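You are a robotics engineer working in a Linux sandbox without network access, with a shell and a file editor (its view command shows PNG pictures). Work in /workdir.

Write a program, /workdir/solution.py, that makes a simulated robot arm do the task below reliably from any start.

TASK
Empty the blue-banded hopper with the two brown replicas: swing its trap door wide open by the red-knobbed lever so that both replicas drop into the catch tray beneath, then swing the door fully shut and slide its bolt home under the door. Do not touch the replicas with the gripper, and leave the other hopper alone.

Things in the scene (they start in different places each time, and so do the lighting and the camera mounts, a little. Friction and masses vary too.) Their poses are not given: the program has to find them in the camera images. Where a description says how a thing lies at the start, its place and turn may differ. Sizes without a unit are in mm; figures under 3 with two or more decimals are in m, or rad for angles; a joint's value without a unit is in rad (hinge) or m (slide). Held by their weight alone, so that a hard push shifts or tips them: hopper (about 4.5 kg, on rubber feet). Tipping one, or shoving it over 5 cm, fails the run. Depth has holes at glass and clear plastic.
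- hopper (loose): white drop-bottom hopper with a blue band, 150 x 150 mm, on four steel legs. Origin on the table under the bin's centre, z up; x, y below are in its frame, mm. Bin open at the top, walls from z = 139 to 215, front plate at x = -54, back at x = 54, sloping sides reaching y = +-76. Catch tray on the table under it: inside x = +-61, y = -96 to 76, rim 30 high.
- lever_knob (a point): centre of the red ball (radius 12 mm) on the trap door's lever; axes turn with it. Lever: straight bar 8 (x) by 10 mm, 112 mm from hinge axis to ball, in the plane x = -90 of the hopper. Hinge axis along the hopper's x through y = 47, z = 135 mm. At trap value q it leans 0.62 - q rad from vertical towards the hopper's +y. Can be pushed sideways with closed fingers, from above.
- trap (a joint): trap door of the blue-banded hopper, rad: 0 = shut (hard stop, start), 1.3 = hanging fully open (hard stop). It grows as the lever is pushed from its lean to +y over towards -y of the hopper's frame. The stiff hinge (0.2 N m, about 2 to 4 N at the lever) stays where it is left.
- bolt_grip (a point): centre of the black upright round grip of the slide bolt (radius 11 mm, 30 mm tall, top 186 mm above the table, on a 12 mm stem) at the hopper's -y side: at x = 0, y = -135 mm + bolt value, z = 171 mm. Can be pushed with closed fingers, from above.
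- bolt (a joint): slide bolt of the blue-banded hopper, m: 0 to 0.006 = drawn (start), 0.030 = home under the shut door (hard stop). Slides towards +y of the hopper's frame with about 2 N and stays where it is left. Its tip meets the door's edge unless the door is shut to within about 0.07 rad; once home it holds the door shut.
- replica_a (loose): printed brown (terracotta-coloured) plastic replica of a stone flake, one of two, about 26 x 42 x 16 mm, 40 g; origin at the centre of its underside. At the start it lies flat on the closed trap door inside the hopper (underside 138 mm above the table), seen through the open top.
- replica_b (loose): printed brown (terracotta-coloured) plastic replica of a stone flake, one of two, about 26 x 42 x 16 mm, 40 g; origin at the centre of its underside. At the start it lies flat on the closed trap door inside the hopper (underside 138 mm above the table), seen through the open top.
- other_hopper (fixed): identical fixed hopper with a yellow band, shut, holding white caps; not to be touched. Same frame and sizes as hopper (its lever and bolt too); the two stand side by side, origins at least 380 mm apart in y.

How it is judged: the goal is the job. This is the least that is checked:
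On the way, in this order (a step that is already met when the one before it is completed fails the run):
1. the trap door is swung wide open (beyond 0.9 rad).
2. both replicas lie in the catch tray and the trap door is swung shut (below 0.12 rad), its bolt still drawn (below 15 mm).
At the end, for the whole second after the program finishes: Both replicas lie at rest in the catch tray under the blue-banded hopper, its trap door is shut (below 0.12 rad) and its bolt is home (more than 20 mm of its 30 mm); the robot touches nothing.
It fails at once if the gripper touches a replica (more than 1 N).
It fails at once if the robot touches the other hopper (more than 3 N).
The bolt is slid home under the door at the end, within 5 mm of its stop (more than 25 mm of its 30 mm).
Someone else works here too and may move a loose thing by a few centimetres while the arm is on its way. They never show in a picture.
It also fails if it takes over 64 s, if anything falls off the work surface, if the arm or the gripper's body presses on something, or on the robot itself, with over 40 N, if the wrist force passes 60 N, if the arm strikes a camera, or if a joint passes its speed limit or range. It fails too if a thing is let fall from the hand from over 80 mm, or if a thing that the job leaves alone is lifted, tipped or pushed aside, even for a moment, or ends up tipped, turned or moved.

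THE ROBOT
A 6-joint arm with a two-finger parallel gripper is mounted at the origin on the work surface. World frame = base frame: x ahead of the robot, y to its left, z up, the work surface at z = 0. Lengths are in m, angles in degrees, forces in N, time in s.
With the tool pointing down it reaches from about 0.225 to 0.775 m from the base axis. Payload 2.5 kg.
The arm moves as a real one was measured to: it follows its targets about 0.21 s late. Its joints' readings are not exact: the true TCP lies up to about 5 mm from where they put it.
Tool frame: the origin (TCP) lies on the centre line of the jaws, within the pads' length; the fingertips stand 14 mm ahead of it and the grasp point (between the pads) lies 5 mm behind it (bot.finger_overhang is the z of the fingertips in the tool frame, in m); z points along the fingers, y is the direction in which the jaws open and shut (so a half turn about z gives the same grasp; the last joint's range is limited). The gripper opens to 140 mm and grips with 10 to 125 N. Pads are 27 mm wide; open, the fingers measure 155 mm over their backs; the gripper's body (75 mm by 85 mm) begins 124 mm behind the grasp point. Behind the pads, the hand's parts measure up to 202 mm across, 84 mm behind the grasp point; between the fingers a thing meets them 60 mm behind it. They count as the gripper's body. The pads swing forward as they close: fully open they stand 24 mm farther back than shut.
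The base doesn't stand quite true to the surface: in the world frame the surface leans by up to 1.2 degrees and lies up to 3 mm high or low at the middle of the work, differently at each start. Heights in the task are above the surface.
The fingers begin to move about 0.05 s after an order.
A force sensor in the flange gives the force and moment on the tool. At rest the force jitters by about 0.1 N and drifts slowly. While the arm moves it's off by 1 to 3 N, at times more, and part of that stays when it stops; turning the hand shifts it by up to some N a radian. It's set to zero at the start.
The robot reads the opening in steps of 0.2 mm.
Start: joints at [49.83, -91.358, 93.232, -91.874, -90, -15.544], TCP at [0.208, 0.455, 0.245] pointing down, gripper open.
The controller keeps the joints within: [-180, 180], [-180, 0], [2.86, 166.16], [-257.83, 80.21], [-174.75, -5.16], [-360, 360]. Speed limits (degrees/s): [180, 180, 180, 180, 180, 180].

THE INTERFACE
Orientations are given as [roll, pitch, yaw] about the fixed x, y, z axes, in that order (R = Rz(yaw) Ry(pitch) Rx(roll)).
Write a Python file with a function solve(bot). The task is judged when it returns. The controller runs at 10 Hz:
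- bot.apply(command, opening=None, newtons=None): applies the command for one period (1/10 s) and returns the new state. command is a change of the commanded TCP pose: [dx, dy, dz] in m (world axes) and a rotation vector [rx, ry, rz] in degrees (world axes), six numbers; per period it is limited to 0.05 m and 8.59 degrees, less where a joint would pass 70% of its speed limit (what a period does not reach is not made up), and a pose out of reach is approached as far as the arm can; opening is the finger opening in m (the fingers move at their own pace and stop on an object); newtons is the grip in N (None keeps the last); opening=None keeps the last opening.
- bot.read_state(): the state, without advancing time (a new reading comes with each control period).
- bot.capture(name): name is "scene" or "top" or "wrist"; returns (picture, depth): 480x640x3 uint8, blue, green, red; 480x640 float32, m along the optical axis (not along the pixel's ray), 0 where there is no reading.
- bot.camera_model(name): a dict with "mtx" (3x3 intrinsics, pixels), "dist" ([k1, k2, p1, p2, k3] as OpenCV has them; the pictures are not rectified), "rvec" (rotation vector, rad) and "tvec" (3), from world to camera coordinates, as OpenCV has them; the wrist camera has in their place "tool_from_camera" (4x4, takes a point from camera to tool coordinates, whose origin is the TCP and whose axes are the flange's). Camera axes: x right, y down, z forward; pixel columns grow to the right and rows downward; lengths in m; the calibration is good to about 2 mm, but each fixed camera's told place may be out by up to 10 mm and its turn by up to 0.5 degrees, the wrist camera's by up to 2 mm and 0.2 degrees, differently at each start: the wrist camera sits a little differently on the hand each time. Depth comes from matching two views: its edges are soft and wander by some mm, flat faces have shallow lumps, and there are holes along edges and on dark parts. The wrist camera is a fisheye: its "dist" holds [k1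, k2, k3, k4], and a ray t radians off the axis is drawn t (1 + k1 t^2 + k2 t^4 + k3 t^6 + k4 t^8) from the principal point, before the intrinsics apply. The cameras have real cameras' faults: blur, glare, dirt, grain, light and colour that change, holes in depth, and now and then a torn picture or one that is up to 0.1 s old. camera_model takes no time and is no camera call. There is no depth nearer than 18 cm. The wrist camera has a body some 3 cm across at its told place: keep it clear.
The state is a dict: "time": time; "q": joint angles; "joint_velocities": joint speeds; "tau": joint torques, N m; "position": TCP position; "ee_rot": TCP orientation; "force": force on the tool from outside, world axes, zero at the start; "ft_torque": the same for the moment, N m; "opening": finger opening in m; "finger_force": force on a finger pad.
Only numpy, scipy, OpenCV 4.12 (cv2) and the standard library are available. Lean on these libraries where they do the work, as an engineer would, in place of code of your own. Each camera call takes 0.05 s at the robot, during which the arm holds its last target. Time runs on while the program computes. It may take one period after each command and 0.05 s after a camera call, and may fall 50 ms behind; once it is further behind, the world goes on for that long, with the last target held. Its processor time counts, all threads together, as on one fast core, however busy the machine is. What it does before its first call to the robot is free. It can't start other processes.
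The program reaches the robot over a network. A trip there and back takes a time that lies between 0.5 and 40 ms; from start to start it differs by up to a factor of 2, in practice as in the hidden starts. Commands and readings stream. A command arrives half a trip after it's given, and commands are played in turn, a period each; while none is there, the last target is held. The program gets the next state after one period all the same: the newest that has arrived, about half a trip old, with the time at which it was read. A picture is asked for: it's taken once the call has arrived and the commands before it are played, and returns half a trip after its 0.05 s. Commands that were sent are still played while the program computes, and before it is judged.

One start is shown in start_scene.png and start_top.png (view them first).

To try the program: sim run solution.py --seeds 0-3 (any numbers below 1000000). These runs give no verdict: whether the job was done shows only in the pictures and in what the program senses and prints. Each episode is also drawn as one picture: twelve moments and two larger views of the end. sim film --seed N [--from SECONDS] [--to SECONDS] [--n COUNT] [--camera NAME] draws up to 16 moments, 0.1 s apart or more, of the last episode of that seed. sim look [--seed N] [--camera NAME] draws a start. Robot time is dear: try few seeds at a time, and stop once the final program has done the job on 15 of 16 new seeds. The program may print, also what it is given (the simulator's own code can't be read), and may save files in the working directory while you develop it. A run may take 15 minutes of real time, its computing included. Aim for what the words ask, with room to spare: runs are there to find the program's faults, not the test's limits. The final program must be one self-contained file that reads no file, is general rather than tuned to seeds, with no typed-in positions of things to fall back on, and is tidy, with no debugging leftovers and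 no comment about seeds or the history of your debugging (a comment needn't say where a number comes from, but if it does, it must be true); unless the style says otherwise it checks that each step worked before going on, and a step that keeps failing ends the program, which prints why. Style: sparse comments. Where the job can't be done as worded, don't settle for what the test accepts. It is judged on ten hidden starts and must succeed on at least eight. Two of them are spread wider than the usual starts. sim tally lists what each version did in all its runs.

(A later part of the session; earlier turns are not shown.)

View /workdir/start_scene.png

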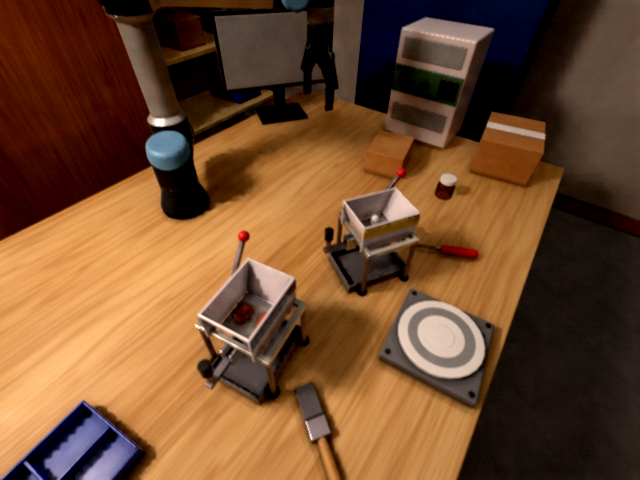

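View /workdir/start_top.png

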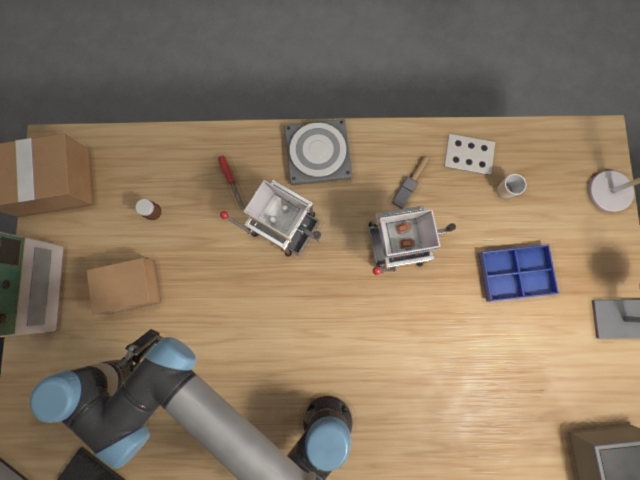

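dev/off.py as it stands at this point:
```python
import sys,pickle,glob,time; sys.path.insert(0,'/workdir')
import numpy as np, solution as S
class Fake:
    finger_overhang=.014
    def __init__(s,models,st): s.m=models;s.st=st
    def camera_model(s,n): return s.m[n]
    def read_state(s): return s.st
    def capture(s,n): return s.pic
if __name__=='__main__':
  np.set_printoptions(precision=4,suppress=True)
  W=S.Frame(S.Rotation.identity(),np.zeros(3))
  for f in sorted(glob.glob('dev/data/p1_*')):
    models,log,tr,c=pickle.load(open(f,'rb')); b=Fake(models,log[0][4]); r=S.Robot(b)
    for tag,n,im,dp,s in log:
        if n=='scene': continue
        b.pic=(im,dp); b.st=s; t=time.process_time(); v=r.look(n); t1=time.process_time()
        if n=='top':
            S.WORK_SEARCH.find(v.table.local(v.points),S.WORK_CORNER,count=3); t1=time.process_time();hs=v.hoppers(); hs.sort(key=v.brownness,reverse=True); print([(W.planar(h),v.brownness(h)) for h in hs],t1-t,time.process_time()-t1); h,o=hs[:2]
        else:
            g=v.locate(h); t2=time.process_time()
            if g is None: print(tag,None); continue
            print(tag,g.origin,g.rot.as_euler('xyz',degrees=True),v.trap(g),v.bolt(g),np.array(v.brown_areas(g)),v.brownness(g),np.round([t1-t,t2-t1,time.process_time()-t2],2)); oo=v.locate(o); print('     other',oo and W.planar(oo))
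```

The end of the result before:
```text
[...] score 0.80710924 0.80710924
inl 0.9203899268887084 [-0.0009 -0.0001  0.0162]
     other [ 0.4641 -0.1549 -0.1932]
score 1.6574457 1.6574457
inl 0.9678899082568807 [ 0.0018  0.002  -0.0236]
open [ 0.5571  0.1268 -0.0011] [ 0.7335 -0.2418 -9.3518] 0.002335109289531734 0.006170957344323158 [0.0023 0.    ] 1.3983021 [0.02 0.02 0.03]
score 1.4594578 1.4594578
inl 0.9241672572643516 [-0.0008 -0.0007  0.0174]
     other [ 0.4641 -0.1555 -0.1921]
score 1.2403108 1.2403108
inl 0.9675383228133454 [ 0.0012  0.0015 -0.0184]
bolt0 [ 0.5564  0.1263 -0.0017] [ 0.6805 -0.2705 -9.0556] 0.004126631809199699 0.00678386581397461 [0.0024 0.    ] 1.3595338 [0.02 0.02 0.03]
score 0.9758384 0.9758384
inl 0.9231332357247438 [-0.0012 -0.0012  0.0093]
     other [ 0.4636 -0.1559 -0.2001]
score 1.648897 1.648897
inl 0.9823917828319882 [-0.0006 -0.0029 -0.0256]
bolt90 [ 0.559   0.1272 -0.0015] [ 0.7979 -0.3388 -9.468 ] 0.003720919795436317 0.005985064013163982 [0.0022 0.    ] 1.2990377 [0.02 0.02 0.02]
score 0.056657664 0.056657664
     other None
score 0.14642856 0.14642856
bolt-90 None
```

```bash
cd /workdir; sed -i '/#DBG/d' solution.py; cat > dev/wrap_tail.py <<'E'

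_solve = solve
def solve(bot):
    import pickle, time, traceback
    class Rec:
        def __init__(s): s.log=[]; s.tr=[]; s.finger_overhang=bot.finger_overhang; s.models={}
        def camera_model(s,n): s.models[n]=bot.camera_model(n); return s.models[n]
        def read_state(s): return bot.read_state()
        def capture(s,n):
            r=bot.capture(n); s.log.append(('',n,r[0],r[1],bot.read_state())); return r
        def apply(s,c,**k):
            st=bot.apply(c,**k); s.tr.append((np.array(c),k,st)); return st
    r=Rec()
    f0=Robot.follow
    def follow(self,path,speed,rot=None,limit=15.0,settle=True):
        n=len(r.tr); rest=self.state['force']; ok=f0(self,path,speed,rot,limit,settle)
        if limit<20: print('   t=%.1f v=%.3f ok=%s peak=%.1f short=%.1f op=%.1f'%(self.state['time'],speed,ok,max(np.linalg.norm(t[2]['force']-rest) for t in r.tr[n:]),1000*np.linalg.norm(self.state['position']-path[-1]),1000*self.state['opening']))
        return ok
    Robot.follow=follow
    o0=Job.observe; last=[None]
    def observe(self,read=None):
        h=self.hopper; v=o0(self,read); d=np.linalg.norm(self.hopper.origin-h.origin)
        if d>.003: print('   t=%.1f hopper shift %.1f mm'%(self.robot.state['time'],d*1000), self.hopper.origin.round(3))
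        last[0]=self
        return v
    Job.observe=observe
    p0=Job.plan_pinch
    def pp(self,b):
        v=p0(self,b); print('   bolt %.1f plan'%(b*1000),v,'other at',self.hopper.planar(self.other).round(3)); return v
    Job.plan_pinch=pp
    try: _solve(r)
    except Exception: traceback.print_exc()
    name='/workdir/dev/data/r_%d.pkl'%(int(r.log[0][2].sum())%100000); print(name)
    pickle.dump((r.models,r.log,r.tr),open(name,'wb'))
E
cat > dev/run.sh <<'E'
cd /workdir; cat solution.py dev/wrap_tail.py > dev/wrapped.py; sim run dev/wrapped.py --seeds $1
E
sh dev/run.sh 1-2
```

```text
seed 1: ran (32.54 s, 0.33 s of it while the program computed)
  peaks (forces smoothed over 0.04 s; joint_speed as a share of its limit): {'wrist_N': 10.78, 'joint_speed': 0.47}
  printed:
       t=3.8 hopper shift 18.9 mm [ 0.598 -0.142 -0.002]
       t=7.0 v=0.060 ok=True peak=1.3 short=0.2 op=42.0
       t=10.3 v=0.050 ok=True peak=3.8 short=0.3 op=42.0
    door opened to 1.21 rad
    16 cm2 of brown seen in the tray
       t=14.1 v=0.060 ok=True peak=1.5 short=0.2 op=42.0
       t=17.3 v=0.060 ok=True peak=6.6 short=0.4 op=42.0
       t=18.9 v=0.007 ok=False peak=7.4 short=5.4 op=42.0
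    door shut to 0.002 rad
       t=22.4 hopper shift 3.2 mm [ 0.597 -0.143 -0.003]
       bolt 4.8 plan (0.0, np.float64(0.0)) other at [ 0.096  0.267 -0.707]
       t=25.2 v=0.060 ok=True peak=1.2 short=0.3 op=40.0
       t=27.5 v=0.020 ok=True peak=6.3 short=0.4 op=21.0
       t=29.1 v=0.007 ok=False peak=8.6 short=4.6 op=21.0
    bolt at 30.8 mm
    done: replicas in the tray, door shut, bolt home
    /workdir/dev/data/r_81679.pkl
seed 2: ran (34.6 s, 0.21 s of it while the program computed)
  peaks (forces smoothed over 0.04 s; joint_speed as a share of its limit): {'wrist_N': 9.06, 'joint_speed': 0.25}
  printed:
       t=2.7 hopper shift 15.3 mm [ 0.557  0.127 -0.001]
       t=5.9 v=0.060 ok=True peak=1.6 short=0.2 op=42.0
       t=9.4 v=0.050 ok=True peak=3.9 short=0.3 op=42.0
    door opened to 1.24 rad
       t=13.3 v=0.060 ok=True peak=1.1 short=0.2 op=42.0
       t=15.3 v=0.050 ok=True peak=8.7 short=0.4 op=42.0
       t=18.6 v=0.060 ok=True peak=1.7 short=0.4 op=42.0
       t=20.6 v=0.050 ok=True peak=2.4 short=0.3 op=42.0
    door opened to 1.26 rad
       t=24.5 v=0.060 ok=True peak=1.4 short=0.2 op=42.0
       t=26.7 v=0.050 ok=True peak=9.4 short=0.4 op=42.0
       t=29.9 v=0.060 ok=True peak=1.2 short=0.4 op=42.0
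       t=31.9 v=0.050 ok=True peak=2.9 short=0.4 op=42.0
    door opened to 1.29 rad
    stopped: the replicas stay in the hopper, or its door will not open wide
    /workdir/dev/data/r_2063.pkl
seed 1 drawn, picture: /workdir/pics/film_6_1.png
seed 2 drawn, picture: /workdir/pics/film_6_2.png
2 run
```

```bash
cd /workdir; cat > dev/show.py <<'E'
import sys,pickle,cv2,numpy as np
sys.path.insert(0,'dev'); from off import *
models,log,tr=pickle.load(open(sys.argv[1],'rb')); b=Fake(models,log[0][4]); r=S.Robot(b); ims=[]
for tag,n,im,dp,s in log:
    b.pic=(im,dp); b.st=s; v=r.look(n)
    if n=='top': hs=sorted(v.hoppers(),key=v.brownness,reverse=True); h=hs[0]; continue
    g=v.locate(h); h=g or h
    f=lambda x:'-' if x is None else '%.3f'%x
    txt='%.1f q%s b%s %s'%(s['time'],f(v.trap(h)),f(v.bolt(h)),np.round(np.array(v.brown_areas(h))*1e4,1)); print(txt,h.origin.round(4),h.rot.as_euler('xyz',degrees=True).round(1))
    a=cv2.resize(im[60:300,200:480],None,fx=1.6,fy=1.6); cv2.putText(a,txt,(3,15),0,.5,(255,0,0),2); ims.append(a)
ims=ims[:16]
while len(ims)%4: ims.append(ims[0]*0)
cv2.imwrite('dev/show.png',np.vstack([np.hstack(ims[i:i+4]) for i in range(0,len(ims),4)]))
E
python3 dev/show.py dev/data/r_81679.pkl; cp dev/show.png dev/show1.png; python3 dev/show.py dev/data/r_2063.pkl
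python3 - <<'E'
import pickle,numpy as np
m,l,tr=pickle.load(open('/workdir/dev/data/r_81679.pkl','rb'))
for c,k,s in tr:
    if 14<s['time']<19.5 or 25<s['time']<30: print('%.2f'%s['time'],(s['position']*1000).round(1),s['force'].round(1),round(s['opening']*1000,1),round(s['finger_force'],1))
E
```

View /workdir/dev/show.png

View /workdir/dev/show1.png

```text
3.8 q0.002 b0.005 [23.  0.] [ 0.5981 -0.142  -0.0016] [-0.   0.9 10.6]
3.9 q0.008 b0.005 [23.2  0. ] [ 0.5981 -0.1417 -0.0016] [-0.   0.9 10.5]
5.1 q-0.003 b0.006 [25.2  0. ] [ 0.599  -0.1414 -0.0013] [ 0.   0.9 10.9]
7.0 q0.000 b0.005 [24.8  0. ] [ 0.599  -0.1413 -0.0012] [ 0.   0.8 10.5]
11.7 q1.210 b0.005 [ 1.7 16.4] [ 0.5979 -0.1419 -0.0015] [-0.   0.9 10.5]
11.7 q1.207 b0.006 [ 2.2 16.8] [ 0.5978 -0.1419 -0.0015] [-0.   0.9 10.5]
12.3 q1.206 b0.006 [ 3.3 16.4] [ 0.5977 -0.142  -0.0015] [-0.   0.9 10.6]
14.2 q1.208 b0.005 [ 3.2 15.6] [ 0.5977 -0.1419 -0.0016] [-0.   0.9 10.6]
20.2 q0.002 b0.006 [0. 0.] [ 0.5991 -0.1414 -0.0012] [ 0.   0.9 10.5]
22.5 q0.001 b0.005 [0. 0.] [ 0.5966 -0.1429 -0.0025] [-0.1  0.9 10.7]
25.3 q- b0.005 [0. 0.] [ 0.5966 -0.1426 -0.0024] [-0.1  0.9 10.5]
31.1 q-0.001 b0.031 [0. 0.] [ 0.5971 -0.1429 -0.0023] [-0.1  0.9 10.5]
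2.8 q0.004 b0.007 [24.9  0. ] [ 0.5573  0.1268 -0.0014] [ 0.7 -0.3 -9.5]
2.8 q0.005 b0.006 [25.1  0. ] [ 0.5575  0.1268 -0.0013] [ 0.7 -0.3 -9.4]
4.0 q0.001 b0.007 [23.2  0. ] [ 0.5573  0.1269 -0.0011] [ 0.8 -0.2 -9.5]
6.0 q0.006 b0.007 [23.4  0. ] [ 0.5574  0.1272 -0.0009] [ 0.8 -0.2 -9.4]
10.7 q1.237 b0.006 [11.1 18. ] [ 0.5571  0.127  -0.0009] [ 0.7 -0.2 -9.3]
10.8 q1.237 b0.006 [11.  18.7] [ 0.557   0.1269 -0.001 ] [ 0.7 -0.2 -9.4]
11.4 q1.236 b0.006 [ 9.7 18.4] [ 0.5571  0.1266 -0.001 ] [ 0.7 -0.3 -9.2]
13.3 q1.233 b0.006 [10.4 18.3] [ 0.557   0.1269 -0.0008] [ 0.7 -0.3 -9.2]
16.5 q0.724 b0.007 [ 0.  10.3] [ 0.5573  0.127  -0.0009] [ 0.8 -0.2 -9.2]
17.1 q0.720 b0.007 [ 0.  12.2] [ 0.5574  0.1269 -0.001 ] [ 0.8 -0.2 -9.1]
18.7 q0.722 b0.006 [ 0.  10.4] [ 0.5574  0.1271 -0.0009] [ 0.8 -0.3 -9.3]
22.0 q1.263 b0.006 [ 9.7 18.5] [ 0.5571  0.127  -0.0009] [ 0.7 -0.3 -9.2]
22.0 q1.267 b0.006 [10.4 18.8] [ 0.5571  0.1269 -0.0009] [ 0.7 -0.2 -9.4]
22.6 q1.266 b0.006 [10.4 17.9] [ 0.5571  0.1267 -0.001 ] [ 0.7 -0.3 -9.3]
24.6 q1.263 b0.006 [ 9.3 17.8] [ 0.557   0.127  -0.0008] [ 0.7 -0.3 -9.2]
27.8 q0.719 b0.006 [ 0.  10.1] [ 0.5573  0.127  -0.0009] [ 0.7 -0.2 -9.2]
28.4 q0.718 b0.006 [ 0.  10.8] [ 0.5573  0.1269 -0.0011] [ 0.8 -0.2 -9.3]
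30.0 q0.721 b0.006 [ 0.  10.4] [ 0.5573  0.1271 -0.0009] [ 0.8 -0.3 -9.3]
33.2 q1.294 b0.006 [ 9.4 18. ] [ 0.557   0.1268 -0.0009] [ 0.7 -0.2 -9.3]
14.01 [ 515.6 -172.6  233.6] [-2.5 -0.1  0.2] 42.0 0.0
14.11 [ 515.6 -172.6  233.2] [-2.7 -0.2  0.6] 42.0 0.0
14.27 [ 515.6 -172.6  233.1] [-2.5 -0.1  0.4] 42.0 0.0
14.37 [ 515.5 -172.3  233. ] [-2.9 -0.2  0.3] 42.0 0.0
14.47 [ 515.3 -171.3  233. ] [-2.9 -0.  -0.1] 42.0 0.0
14.57 [ 514.9 -169.3  233. ] [-2.9 -0.5 -0.1] 42.0 0.0
14.67 [ 514.3 -166.3  233.2] [-2.4 -0.7 -0. ] 42.0 0.0
14.77 [ 513.7 -162.7  234.5] [-2.  -3.6 -0. ] 42.0 1.5
14.87 [ 513.  -158.8  237. ] [-2.6 -6.1  3.6] 42.0 2.7
14.97 [ 512.2 -153.6  239.7] [-1.9 -5.7  3.3] 42.0 2.3
15.07 [ 511.1 -147.5  242.4] [-1.8 -4.8  3.1] 42.0 2.0
15.17 [ 509.9 -140.7  245. ] [-2.1 -4.5  2.2] 42.0 1.8
15.27 [ 508.6 -133.4  247.3] [-2.5 -3.1  2.2] 42.0 1.6
15.37 [ 507.1 -125.5  249.1] [-1.6 -4.2  2.8] 42.0 1.5
15.47 [ 505.7 -117.3  250.5] [-2.3 -4.   1.8] 42.0 1.4
15.57 [ 504.1 -109.   251.3] [-2.4 -3.1  1.5] 42.0 1.3
15.67 [ 502.6 -100.5  251.3] [-2.4 -2.8  1.7] 42.0 1.2
15.77 [501.  -92.3 250.9] [-2.  -2.2  0.8] 42.0 1.2
15.87 [499.5 -84.3 249.8] [-2.6 -3.4  1.8] 42.0 1.1
15.97 [498.1 -76.7 248.2] [-2.4 -2.9  2.1] 42.0 1.1
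16.07 [496.7 -69.8 246.2] [-2.5 -2.8  1.1] 42.0 1.0
16.17 [495.5 -63.5 244. ] [-2.3 -1.8  2. ] 42.0 1.0
16.27 [494.4 -58.  241.7] [-2.5 -1.5  1.3] 42.0 1.0
16.37 [493.5 -53.3 239.5] [-2.4 -2.8  1.6] 42.0 1.0
16.47 [492.8 -49.5 237.6] [-2.2 -2.2  1.2] 42.0 1.0
16.57 [492.2 -46.8 236. ] [-2.6 -2.4  1.4] 42.0 0.9
16.67 [491.9 -45.  235. ] [-2.5 -2.2  2. ] 42.0 1.0
16.77 [491.7 -44.1 234.5] [-2.5 -2.4  2.2] 42.0 1.1
16.87 [491.6 -43.7 234.3] [-2.1 -2.3  2.2] 42.0 1.2
16.97 [491.6 -43.6 234.2] [-2.3 -2.4  2.3] 42.0 1.2
17.07 [491.6 -43.6 234.2] [-2.5 -2.4  2. ] 42.0 1.2
17.17 [491.6 -43.5 234.2] [-2.6 -2.7  2.2] 42.0 1.2
17.27 [491.6 -43.5 234.1] [-2.3 -2.2  2.2] 42.0 1.2
17.37 [491.6 -43.5 234.1] [-2.1 -2.5  2.1] 42.0 1.2
17.47 [491.5 -43.3 234. ] [-2.3 -2.1  2.5] 42.0 1.2
17.57 [491.5 -42.9 233.7] [-2.4 -2.1  2.7] 42.0 1.2
17.67 [491.4 -42.4 233.4] [-2.6 -1.9  2.6] 42.0 1.3
17.77 [491.3 -41.8 233.1] [-2.7 -1.7  2.8] 42.0 1.3
17.87 [491.2 -41.2 232.7] [-1.9 -1.3  3.3] 42.0 1.3
17.97 [491.  -40.7 232.3] [-2.3 -1.2  3.2] 42.0 1.3
18.07 [490.9 -40.1 231.9] [-2.5 -1.2  3.6] 42.0 1.3
18.17 [490.8 -39.5 231.5] [-2.4 -1.8  3.6] 42.0 1.3
18.27 [490.7 -38.9 231.1] [-2.2 -1.9  3.5] 42.0 1.3
18.37 [490.6 -38.4 230.7] [-2.2 -2.7  5. ] 42.0 1.9
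18.47 [490.6 -38.1 230.5] [-2.9 -4.4  7.1] 42.0 3.2
18.57 [490.6 -37.9 230.4] [-3.3 -5.4  8.8] 42.0 4.3
18.67 [490.6 -38.1 230.5] [-2.9 -4.7  6.2] 42.0 3.2
18.77 [490.7 -38.3 230.7] [-2.7 -3.   4.7] 42.0 2.3
18.87 [490.7 -38.4 230.7] [-2.7 -3.2  4. ] 42.0 1.9
18.97 [490.7 -38.5 230.8] [-2.8 -2.6  3.6] 42.0 1.6
19.07 [490.8 -39.2 230.7] [-2.6 -0.9  0.6] 42.0 0.2
19.17 [491.2 -41.4 230.5] [-3.  -0.6  0.4] 42.0 0.0
19.27 [491.6 -44.  230.6] [-2.5 -0.5 -0.6] 42.0 0.0
19.37 [491.9 -45.7 232.9] [-2.2 -0.4 -1.2] 42.0 0.0
19.47 [492.2 -46.4 240.2] [-2.9 -0.7 -1.1] 42.0 0.0
25.09 [ 623.3 -270.1  182.6] [2.1 1.7 0.5] 40.0 0.0
25.19 [ 623.3 -270.2  182. ] [1.9 1.7 0.5] 40.0 0.0
25.36 [ 623.3 -270.2  181.8] [1.5 2.3 0.5] 32.0 0.0
25.46 [ 623.2 -270.2  181.8] [-0.5  2.1  2.3] 21.0 11.8
25.56 [ 623.2 -270.2  181.8] [-0.3  2.2  2.3] 21.0 11.8
25.66 [ 623.2 -270.2  181.8] [-0.6  2.2  2.5] 21.0 11.8
25.76 [ 623.2 -270.2  181.8] [-0.5  2.   2.6] 21.0 11.8
25.86 [ 623.1 -270.2  181.8] [-0.5  2.3  2.2] 21.0 11.8
25.96 [ 623.2 -270.1  181.8] [-0.2  1.8  2.2] 21.0 11.8
26.06 [ 623.1 -269.8  181.9] [ 1.7 -0.8  1.1] 21.0 11.7
26.16 [ 622.8 -268.5  181.8] [ 0.7 -0.7  0.8] 21.0 11.7
26.26 [ 622.5 -266.9  181.9] [ 1.7 -0.3  0.4] 21.0 11.7
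26.36 [ 622.2 -265.1  181.8] [ 1.9 -0.3 -0.1] 21.0 11.7
26.46 [ 621.9 -263.3  181.9] [ 1.9 -0.8  0.3] 21.0 11.7
26.56 [ 621.5 -261.4  181.9] [ 1.9 -0.8 -0.4] 21.0 11.7
26.66 [ 621.2 -259.6  181.9] [ 2.8 -0.8  0.2] 21.0 11.7
26.76 [ 620.9 -257.7  181.9] [ 2.6 -0.8 -0. ] 21.0 11.7
26.86 [ 620.5 -255.9  181.9] [ 3.2 -0.4 -0.1] 21.0 11.7
26.96 [ 620.1 -254.1  181.9] [ 3.1 -0.3 -0.8] 21.0 11.6
27.06 [ 619.8 -252.2  181.9] [ 3.7  0.3 -0.5] 21.0 11.6
27.16 [ 619.6 -251.   181.9] [ 4.1 -0.4 -1.1] 21.0 11.6
27.26 [ 619.5 -250.6  181.9] [ 3.7 -0.7 -1.2] 21.0 11.6
27.36 [ 619.5 -250.3  181.9] [ 3.9 -0.5 -0.9] 21.0 11.6
27.46 [ 619.4 -250.2  181.9] [ 3.7 -0.6 -1. ] 21.0 11.6
27.56 [ 619.4 -250.2  181.9] [ 4.1 -0.5 -1.1] 21.0 11.6
27.66 [ 619.4 -249.9  181.9] [ 3.6 -0.7 -1.2] 21.0 11.6
27.76 [ 619.3 -249.5  181.9] [ 3.7 -0.4 -0.6] 21.0 11.6
27.86 [ 619.2 -248.9  181.9] [ 4.1 -0.1 -0.6] 21.0 11.6
27.96 [ 619.1 -248.3  181.9] [ 4.1  0.2 -0.4] 21.0 11.6
28.06 [ 619.  -247.6  181.9] [ 4.3 -0.  -0.7] 21.0 11.6
28.16 [ 618.9 -247.   181.9] [ 4.4 -0.1 -0.8] 21.0 11.6
28.26 [ 618.8 -246.3  181.9] [ 4.1 -0.2 -0.7] 21.0 11.6
28.36 [ 618.6 -245.6  181.9] [ 4.7 -0.3 -0.8] 21.0 11.6
28.46 [ 618.5 -245.   181.9] [ 4.3 -0.6 -0.7] 21.0 11.6
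28.56 [ 618.4 -244.5  181.9] [ 5.2 -2.9 -1.8] 21.0 11.6
28.66 [ 618.3 -244.3  181.9] [ 6.3 -5.7 -3.1] 21.0 11.5
28.76 [ 618.3 -244.1  182. ] [ 7.1 -7.8 -4.2] 21.0 11.4
28.86 [ 618.3 -244.4  182. ] [ 5.7 -5.3 -3. ] 21.0 11.5
28.96 [ 618.4 -244.5  181.9] [ 4.8 -2.9 -2.3] 21.0 11.5
29.06 [ 618.4 -244.6  182. ] [ 4.  -1.8 -2.2] 21.0 11.6
29.16 [ 618.3 -244.4  181.9] [ 1.6  2.2 -0.7] 29.0 0.0
29.26 [ 618.3 -244.3  181.9] [ 1.5  1.5 -0.3] 40.0 0.0
29.36 [ 618.3 -244.3  181.9] [ 1.6  1.4 -0.5] 40.0 0.0
29.46 [ 618.3 -244.3  181.9] [ 1.8  1.6 -0.1] 40.0 0.0
29.56 [ 618.3 -244.2  181.9] [ 1.9  1.8 -0.3] 40.0 0.0
29.66 [ 618.3 -244.3  181.9] [ 1.7  1.7 -0.3] 40.0 0.0
29.76 [ 618.3 -244.2  182. ] [ 1.4  1.6 -0.9] 40.0 0.0
29.86 [ 618.3 -244.2  183.4] [ 1.9  1.7 -0.5] 40.0 0.0
29.96 [ 618.4 -244.2  188.2] [ 2.   2.1 -1.3] 40.0 0.0
```

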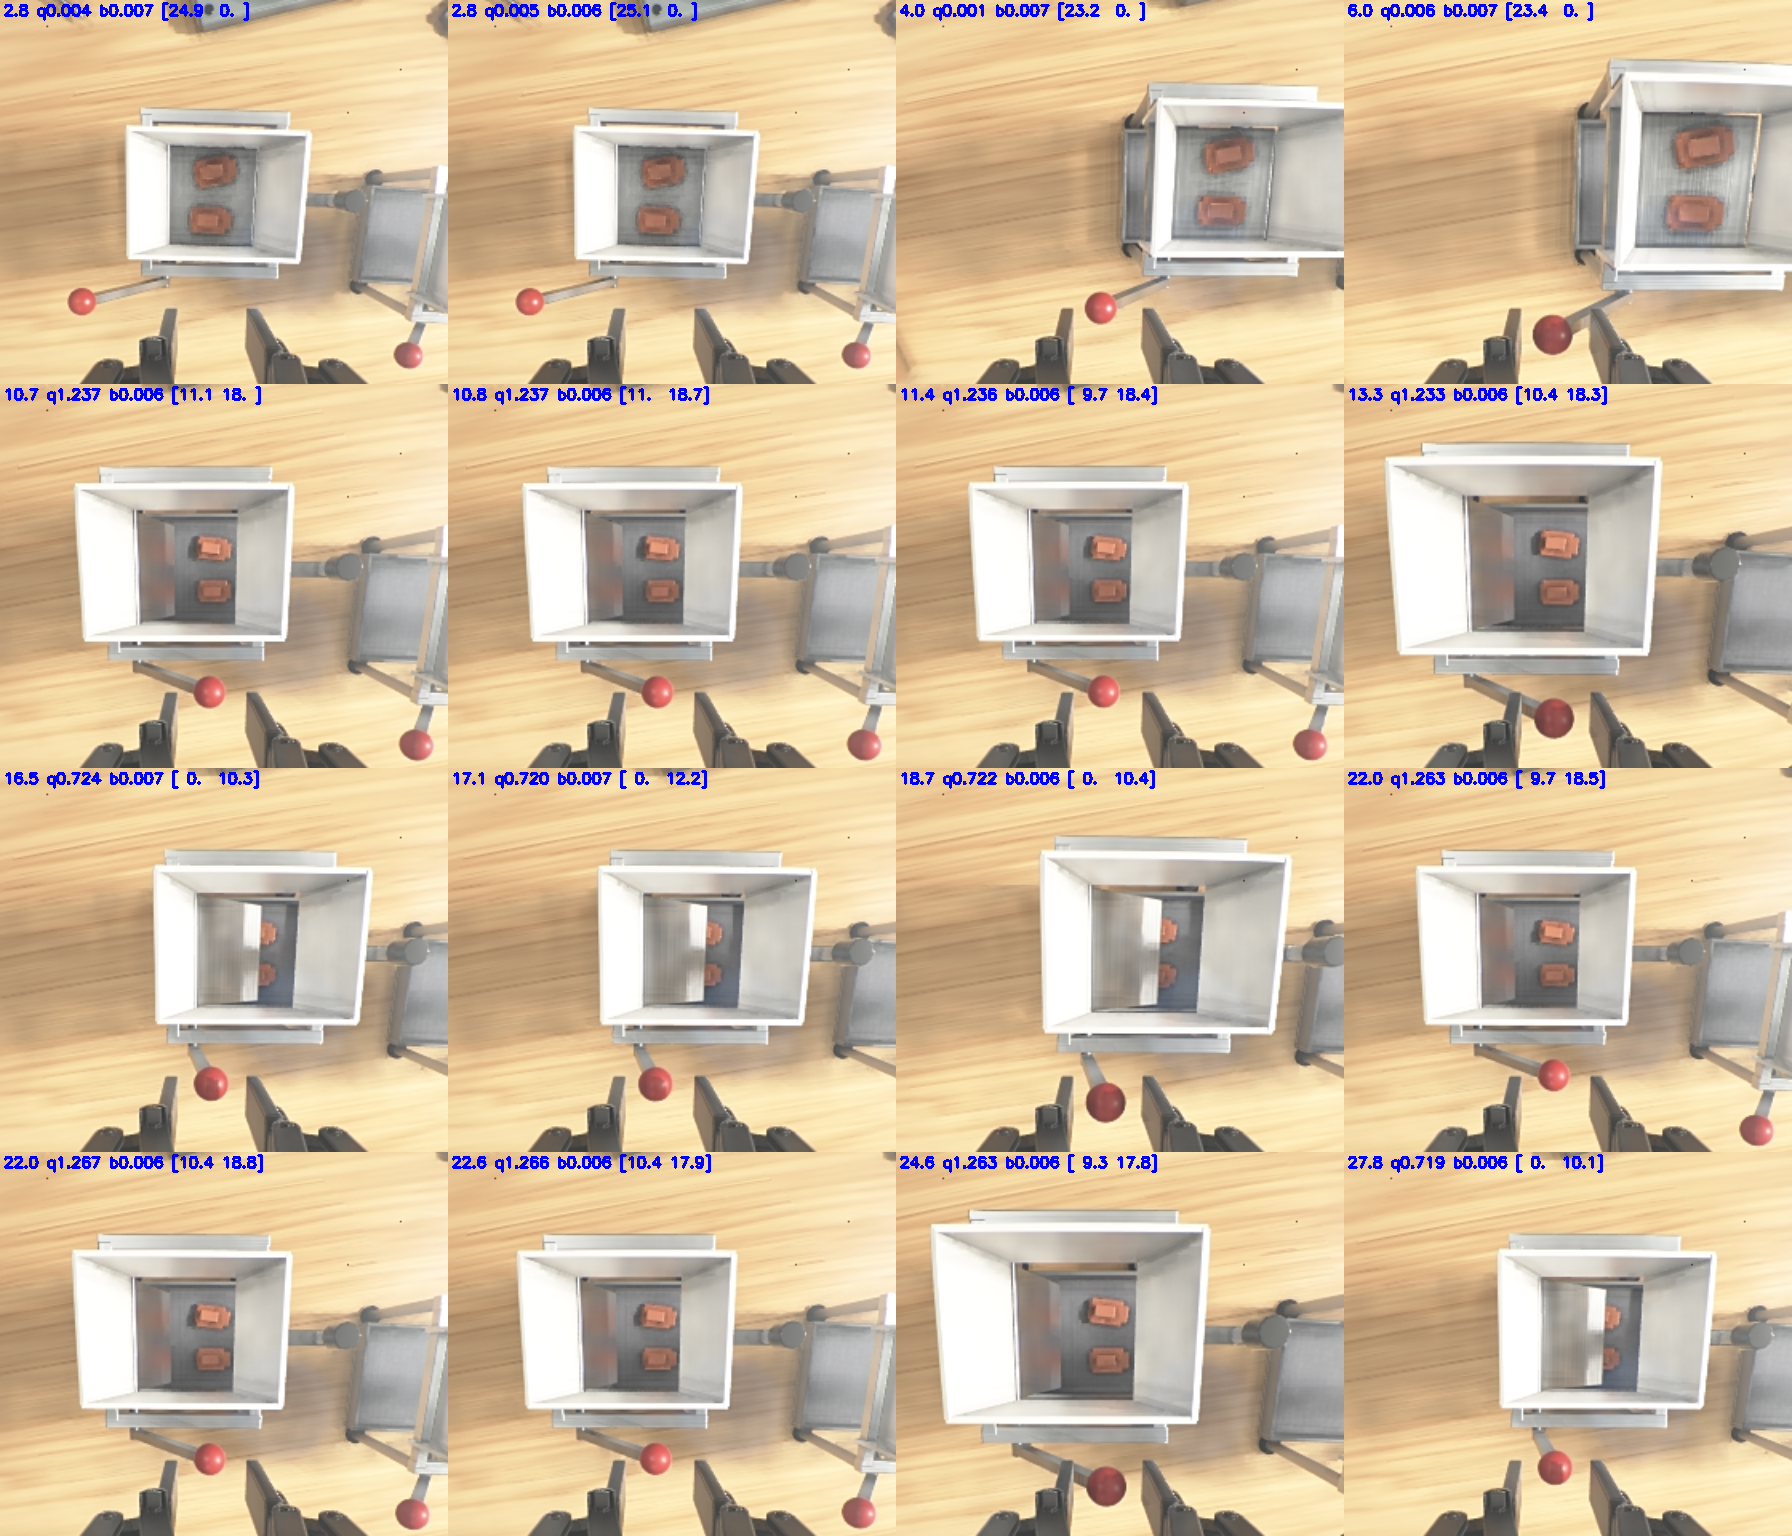

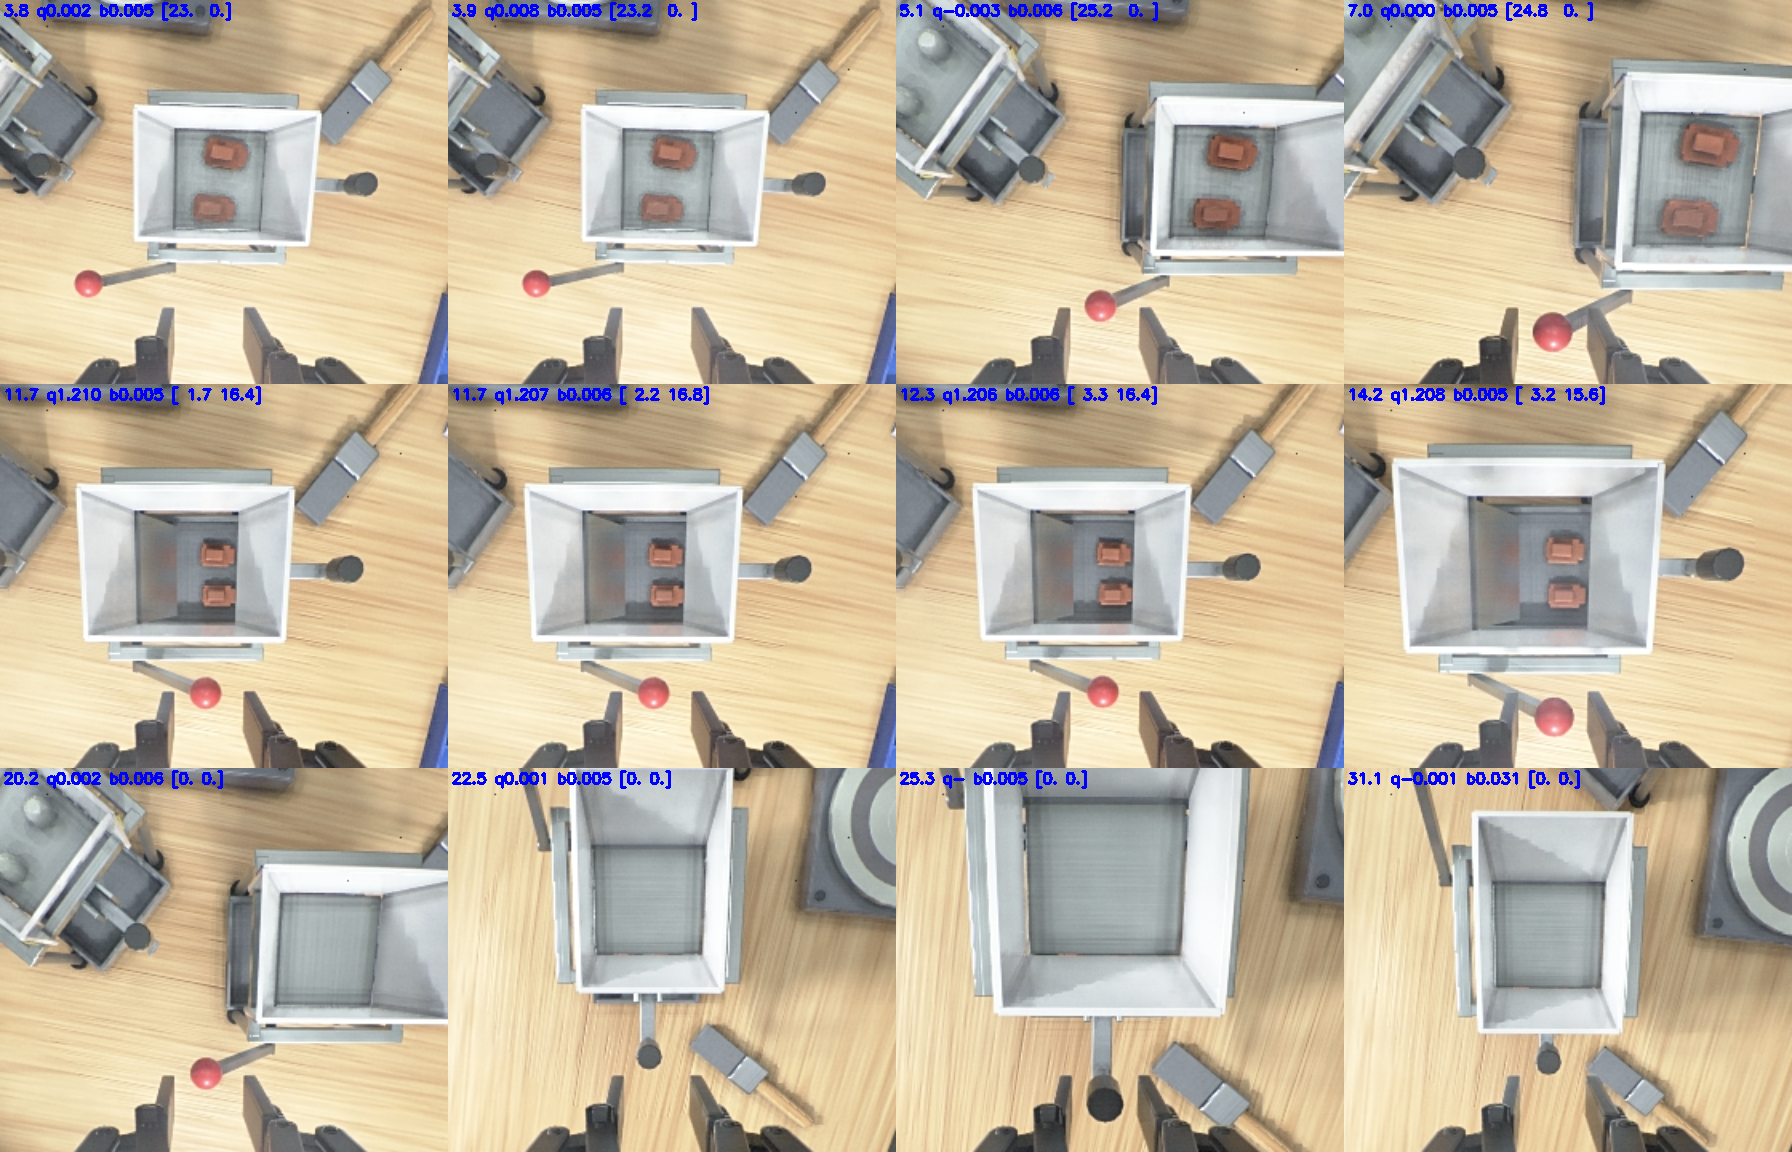

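```bash
cd /workdir; python3 - <<'E'
import cv2, numpy as np, pickle, glob
d=pickle.load(open(glob.glob('dev/data/p0_*')[0],'rb')); m=d['top_m']; R=cv2.Rodrigues(m['rvec'])[0]; C=-R.T@m['tvec']
out=[]
for l in open('/tmp/l2.txt'):
    s=int(l.split()[0]); a=cv2.imread(l.split()[-1]); f=a.astype(np.float32)+8
    r=f[...,2]/f[...,1]; k=np.zeros((41,41),np.float32); k[:]=0
    k[2:39,0:10]=-1;k[2:39,31:]=-1;k/= -k.sum()*1; p=np.zeros_like(k); p[9:16,15:26]=1;p[25:32,15:26]=1;k+=p/p.sum()
    c=cv2.filter2D(r,-1,k)-2*np.maximum(cv2.filter2D(r,-1,(k<0)/(k<0).sum())-1.05,0); c[:160]=-9;c[290:]=-9;c[:,:170]=-9;c[:,470:]=-9
    v,u=np.unravel_index(c.argmax(),c.shape); ray=R.T@np.array([(u-316.4)/393.5,(v-242)/393,1]); P=C+ray*(.15-C[2])/ray[2]
    out.append((np.hypot(P[0],P[1]-.135),s,P[0],P[1]))
out=np.array(sorted(out)); np.set_printoptions(precision=3,suppress=True); print(out[-12:],out[:,2].min(),out[:,2].max(),out[:,3].min(),out[:,3].max())
E
```

```text
[[  0.675 134.      0.599  -0.176]
 [  0.683 114.      0.58   -0.226]
 [  0.683 132.      0.621  -0.15 ]
 [  0.683 115.      0.614  -0.165]
 [  0.687 160.      0.649  -0.088]
 [  0.688 109.      0.643  -0.109]
 [  0.69  124.      0.643  -0.115]
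 [  0.692 151.      0.524  -0.317]
 [  0.698 182.      0.536  -0.312]
 [  0.699 152.      0.617  -0.194]
 [  0.732 172.      0.593  -0.294]
 [  0.806 123.      0.783   0.327]] 0.4194918804288796 0.7826092959177344 -0.3234583236507476 0.3462875897539336
```

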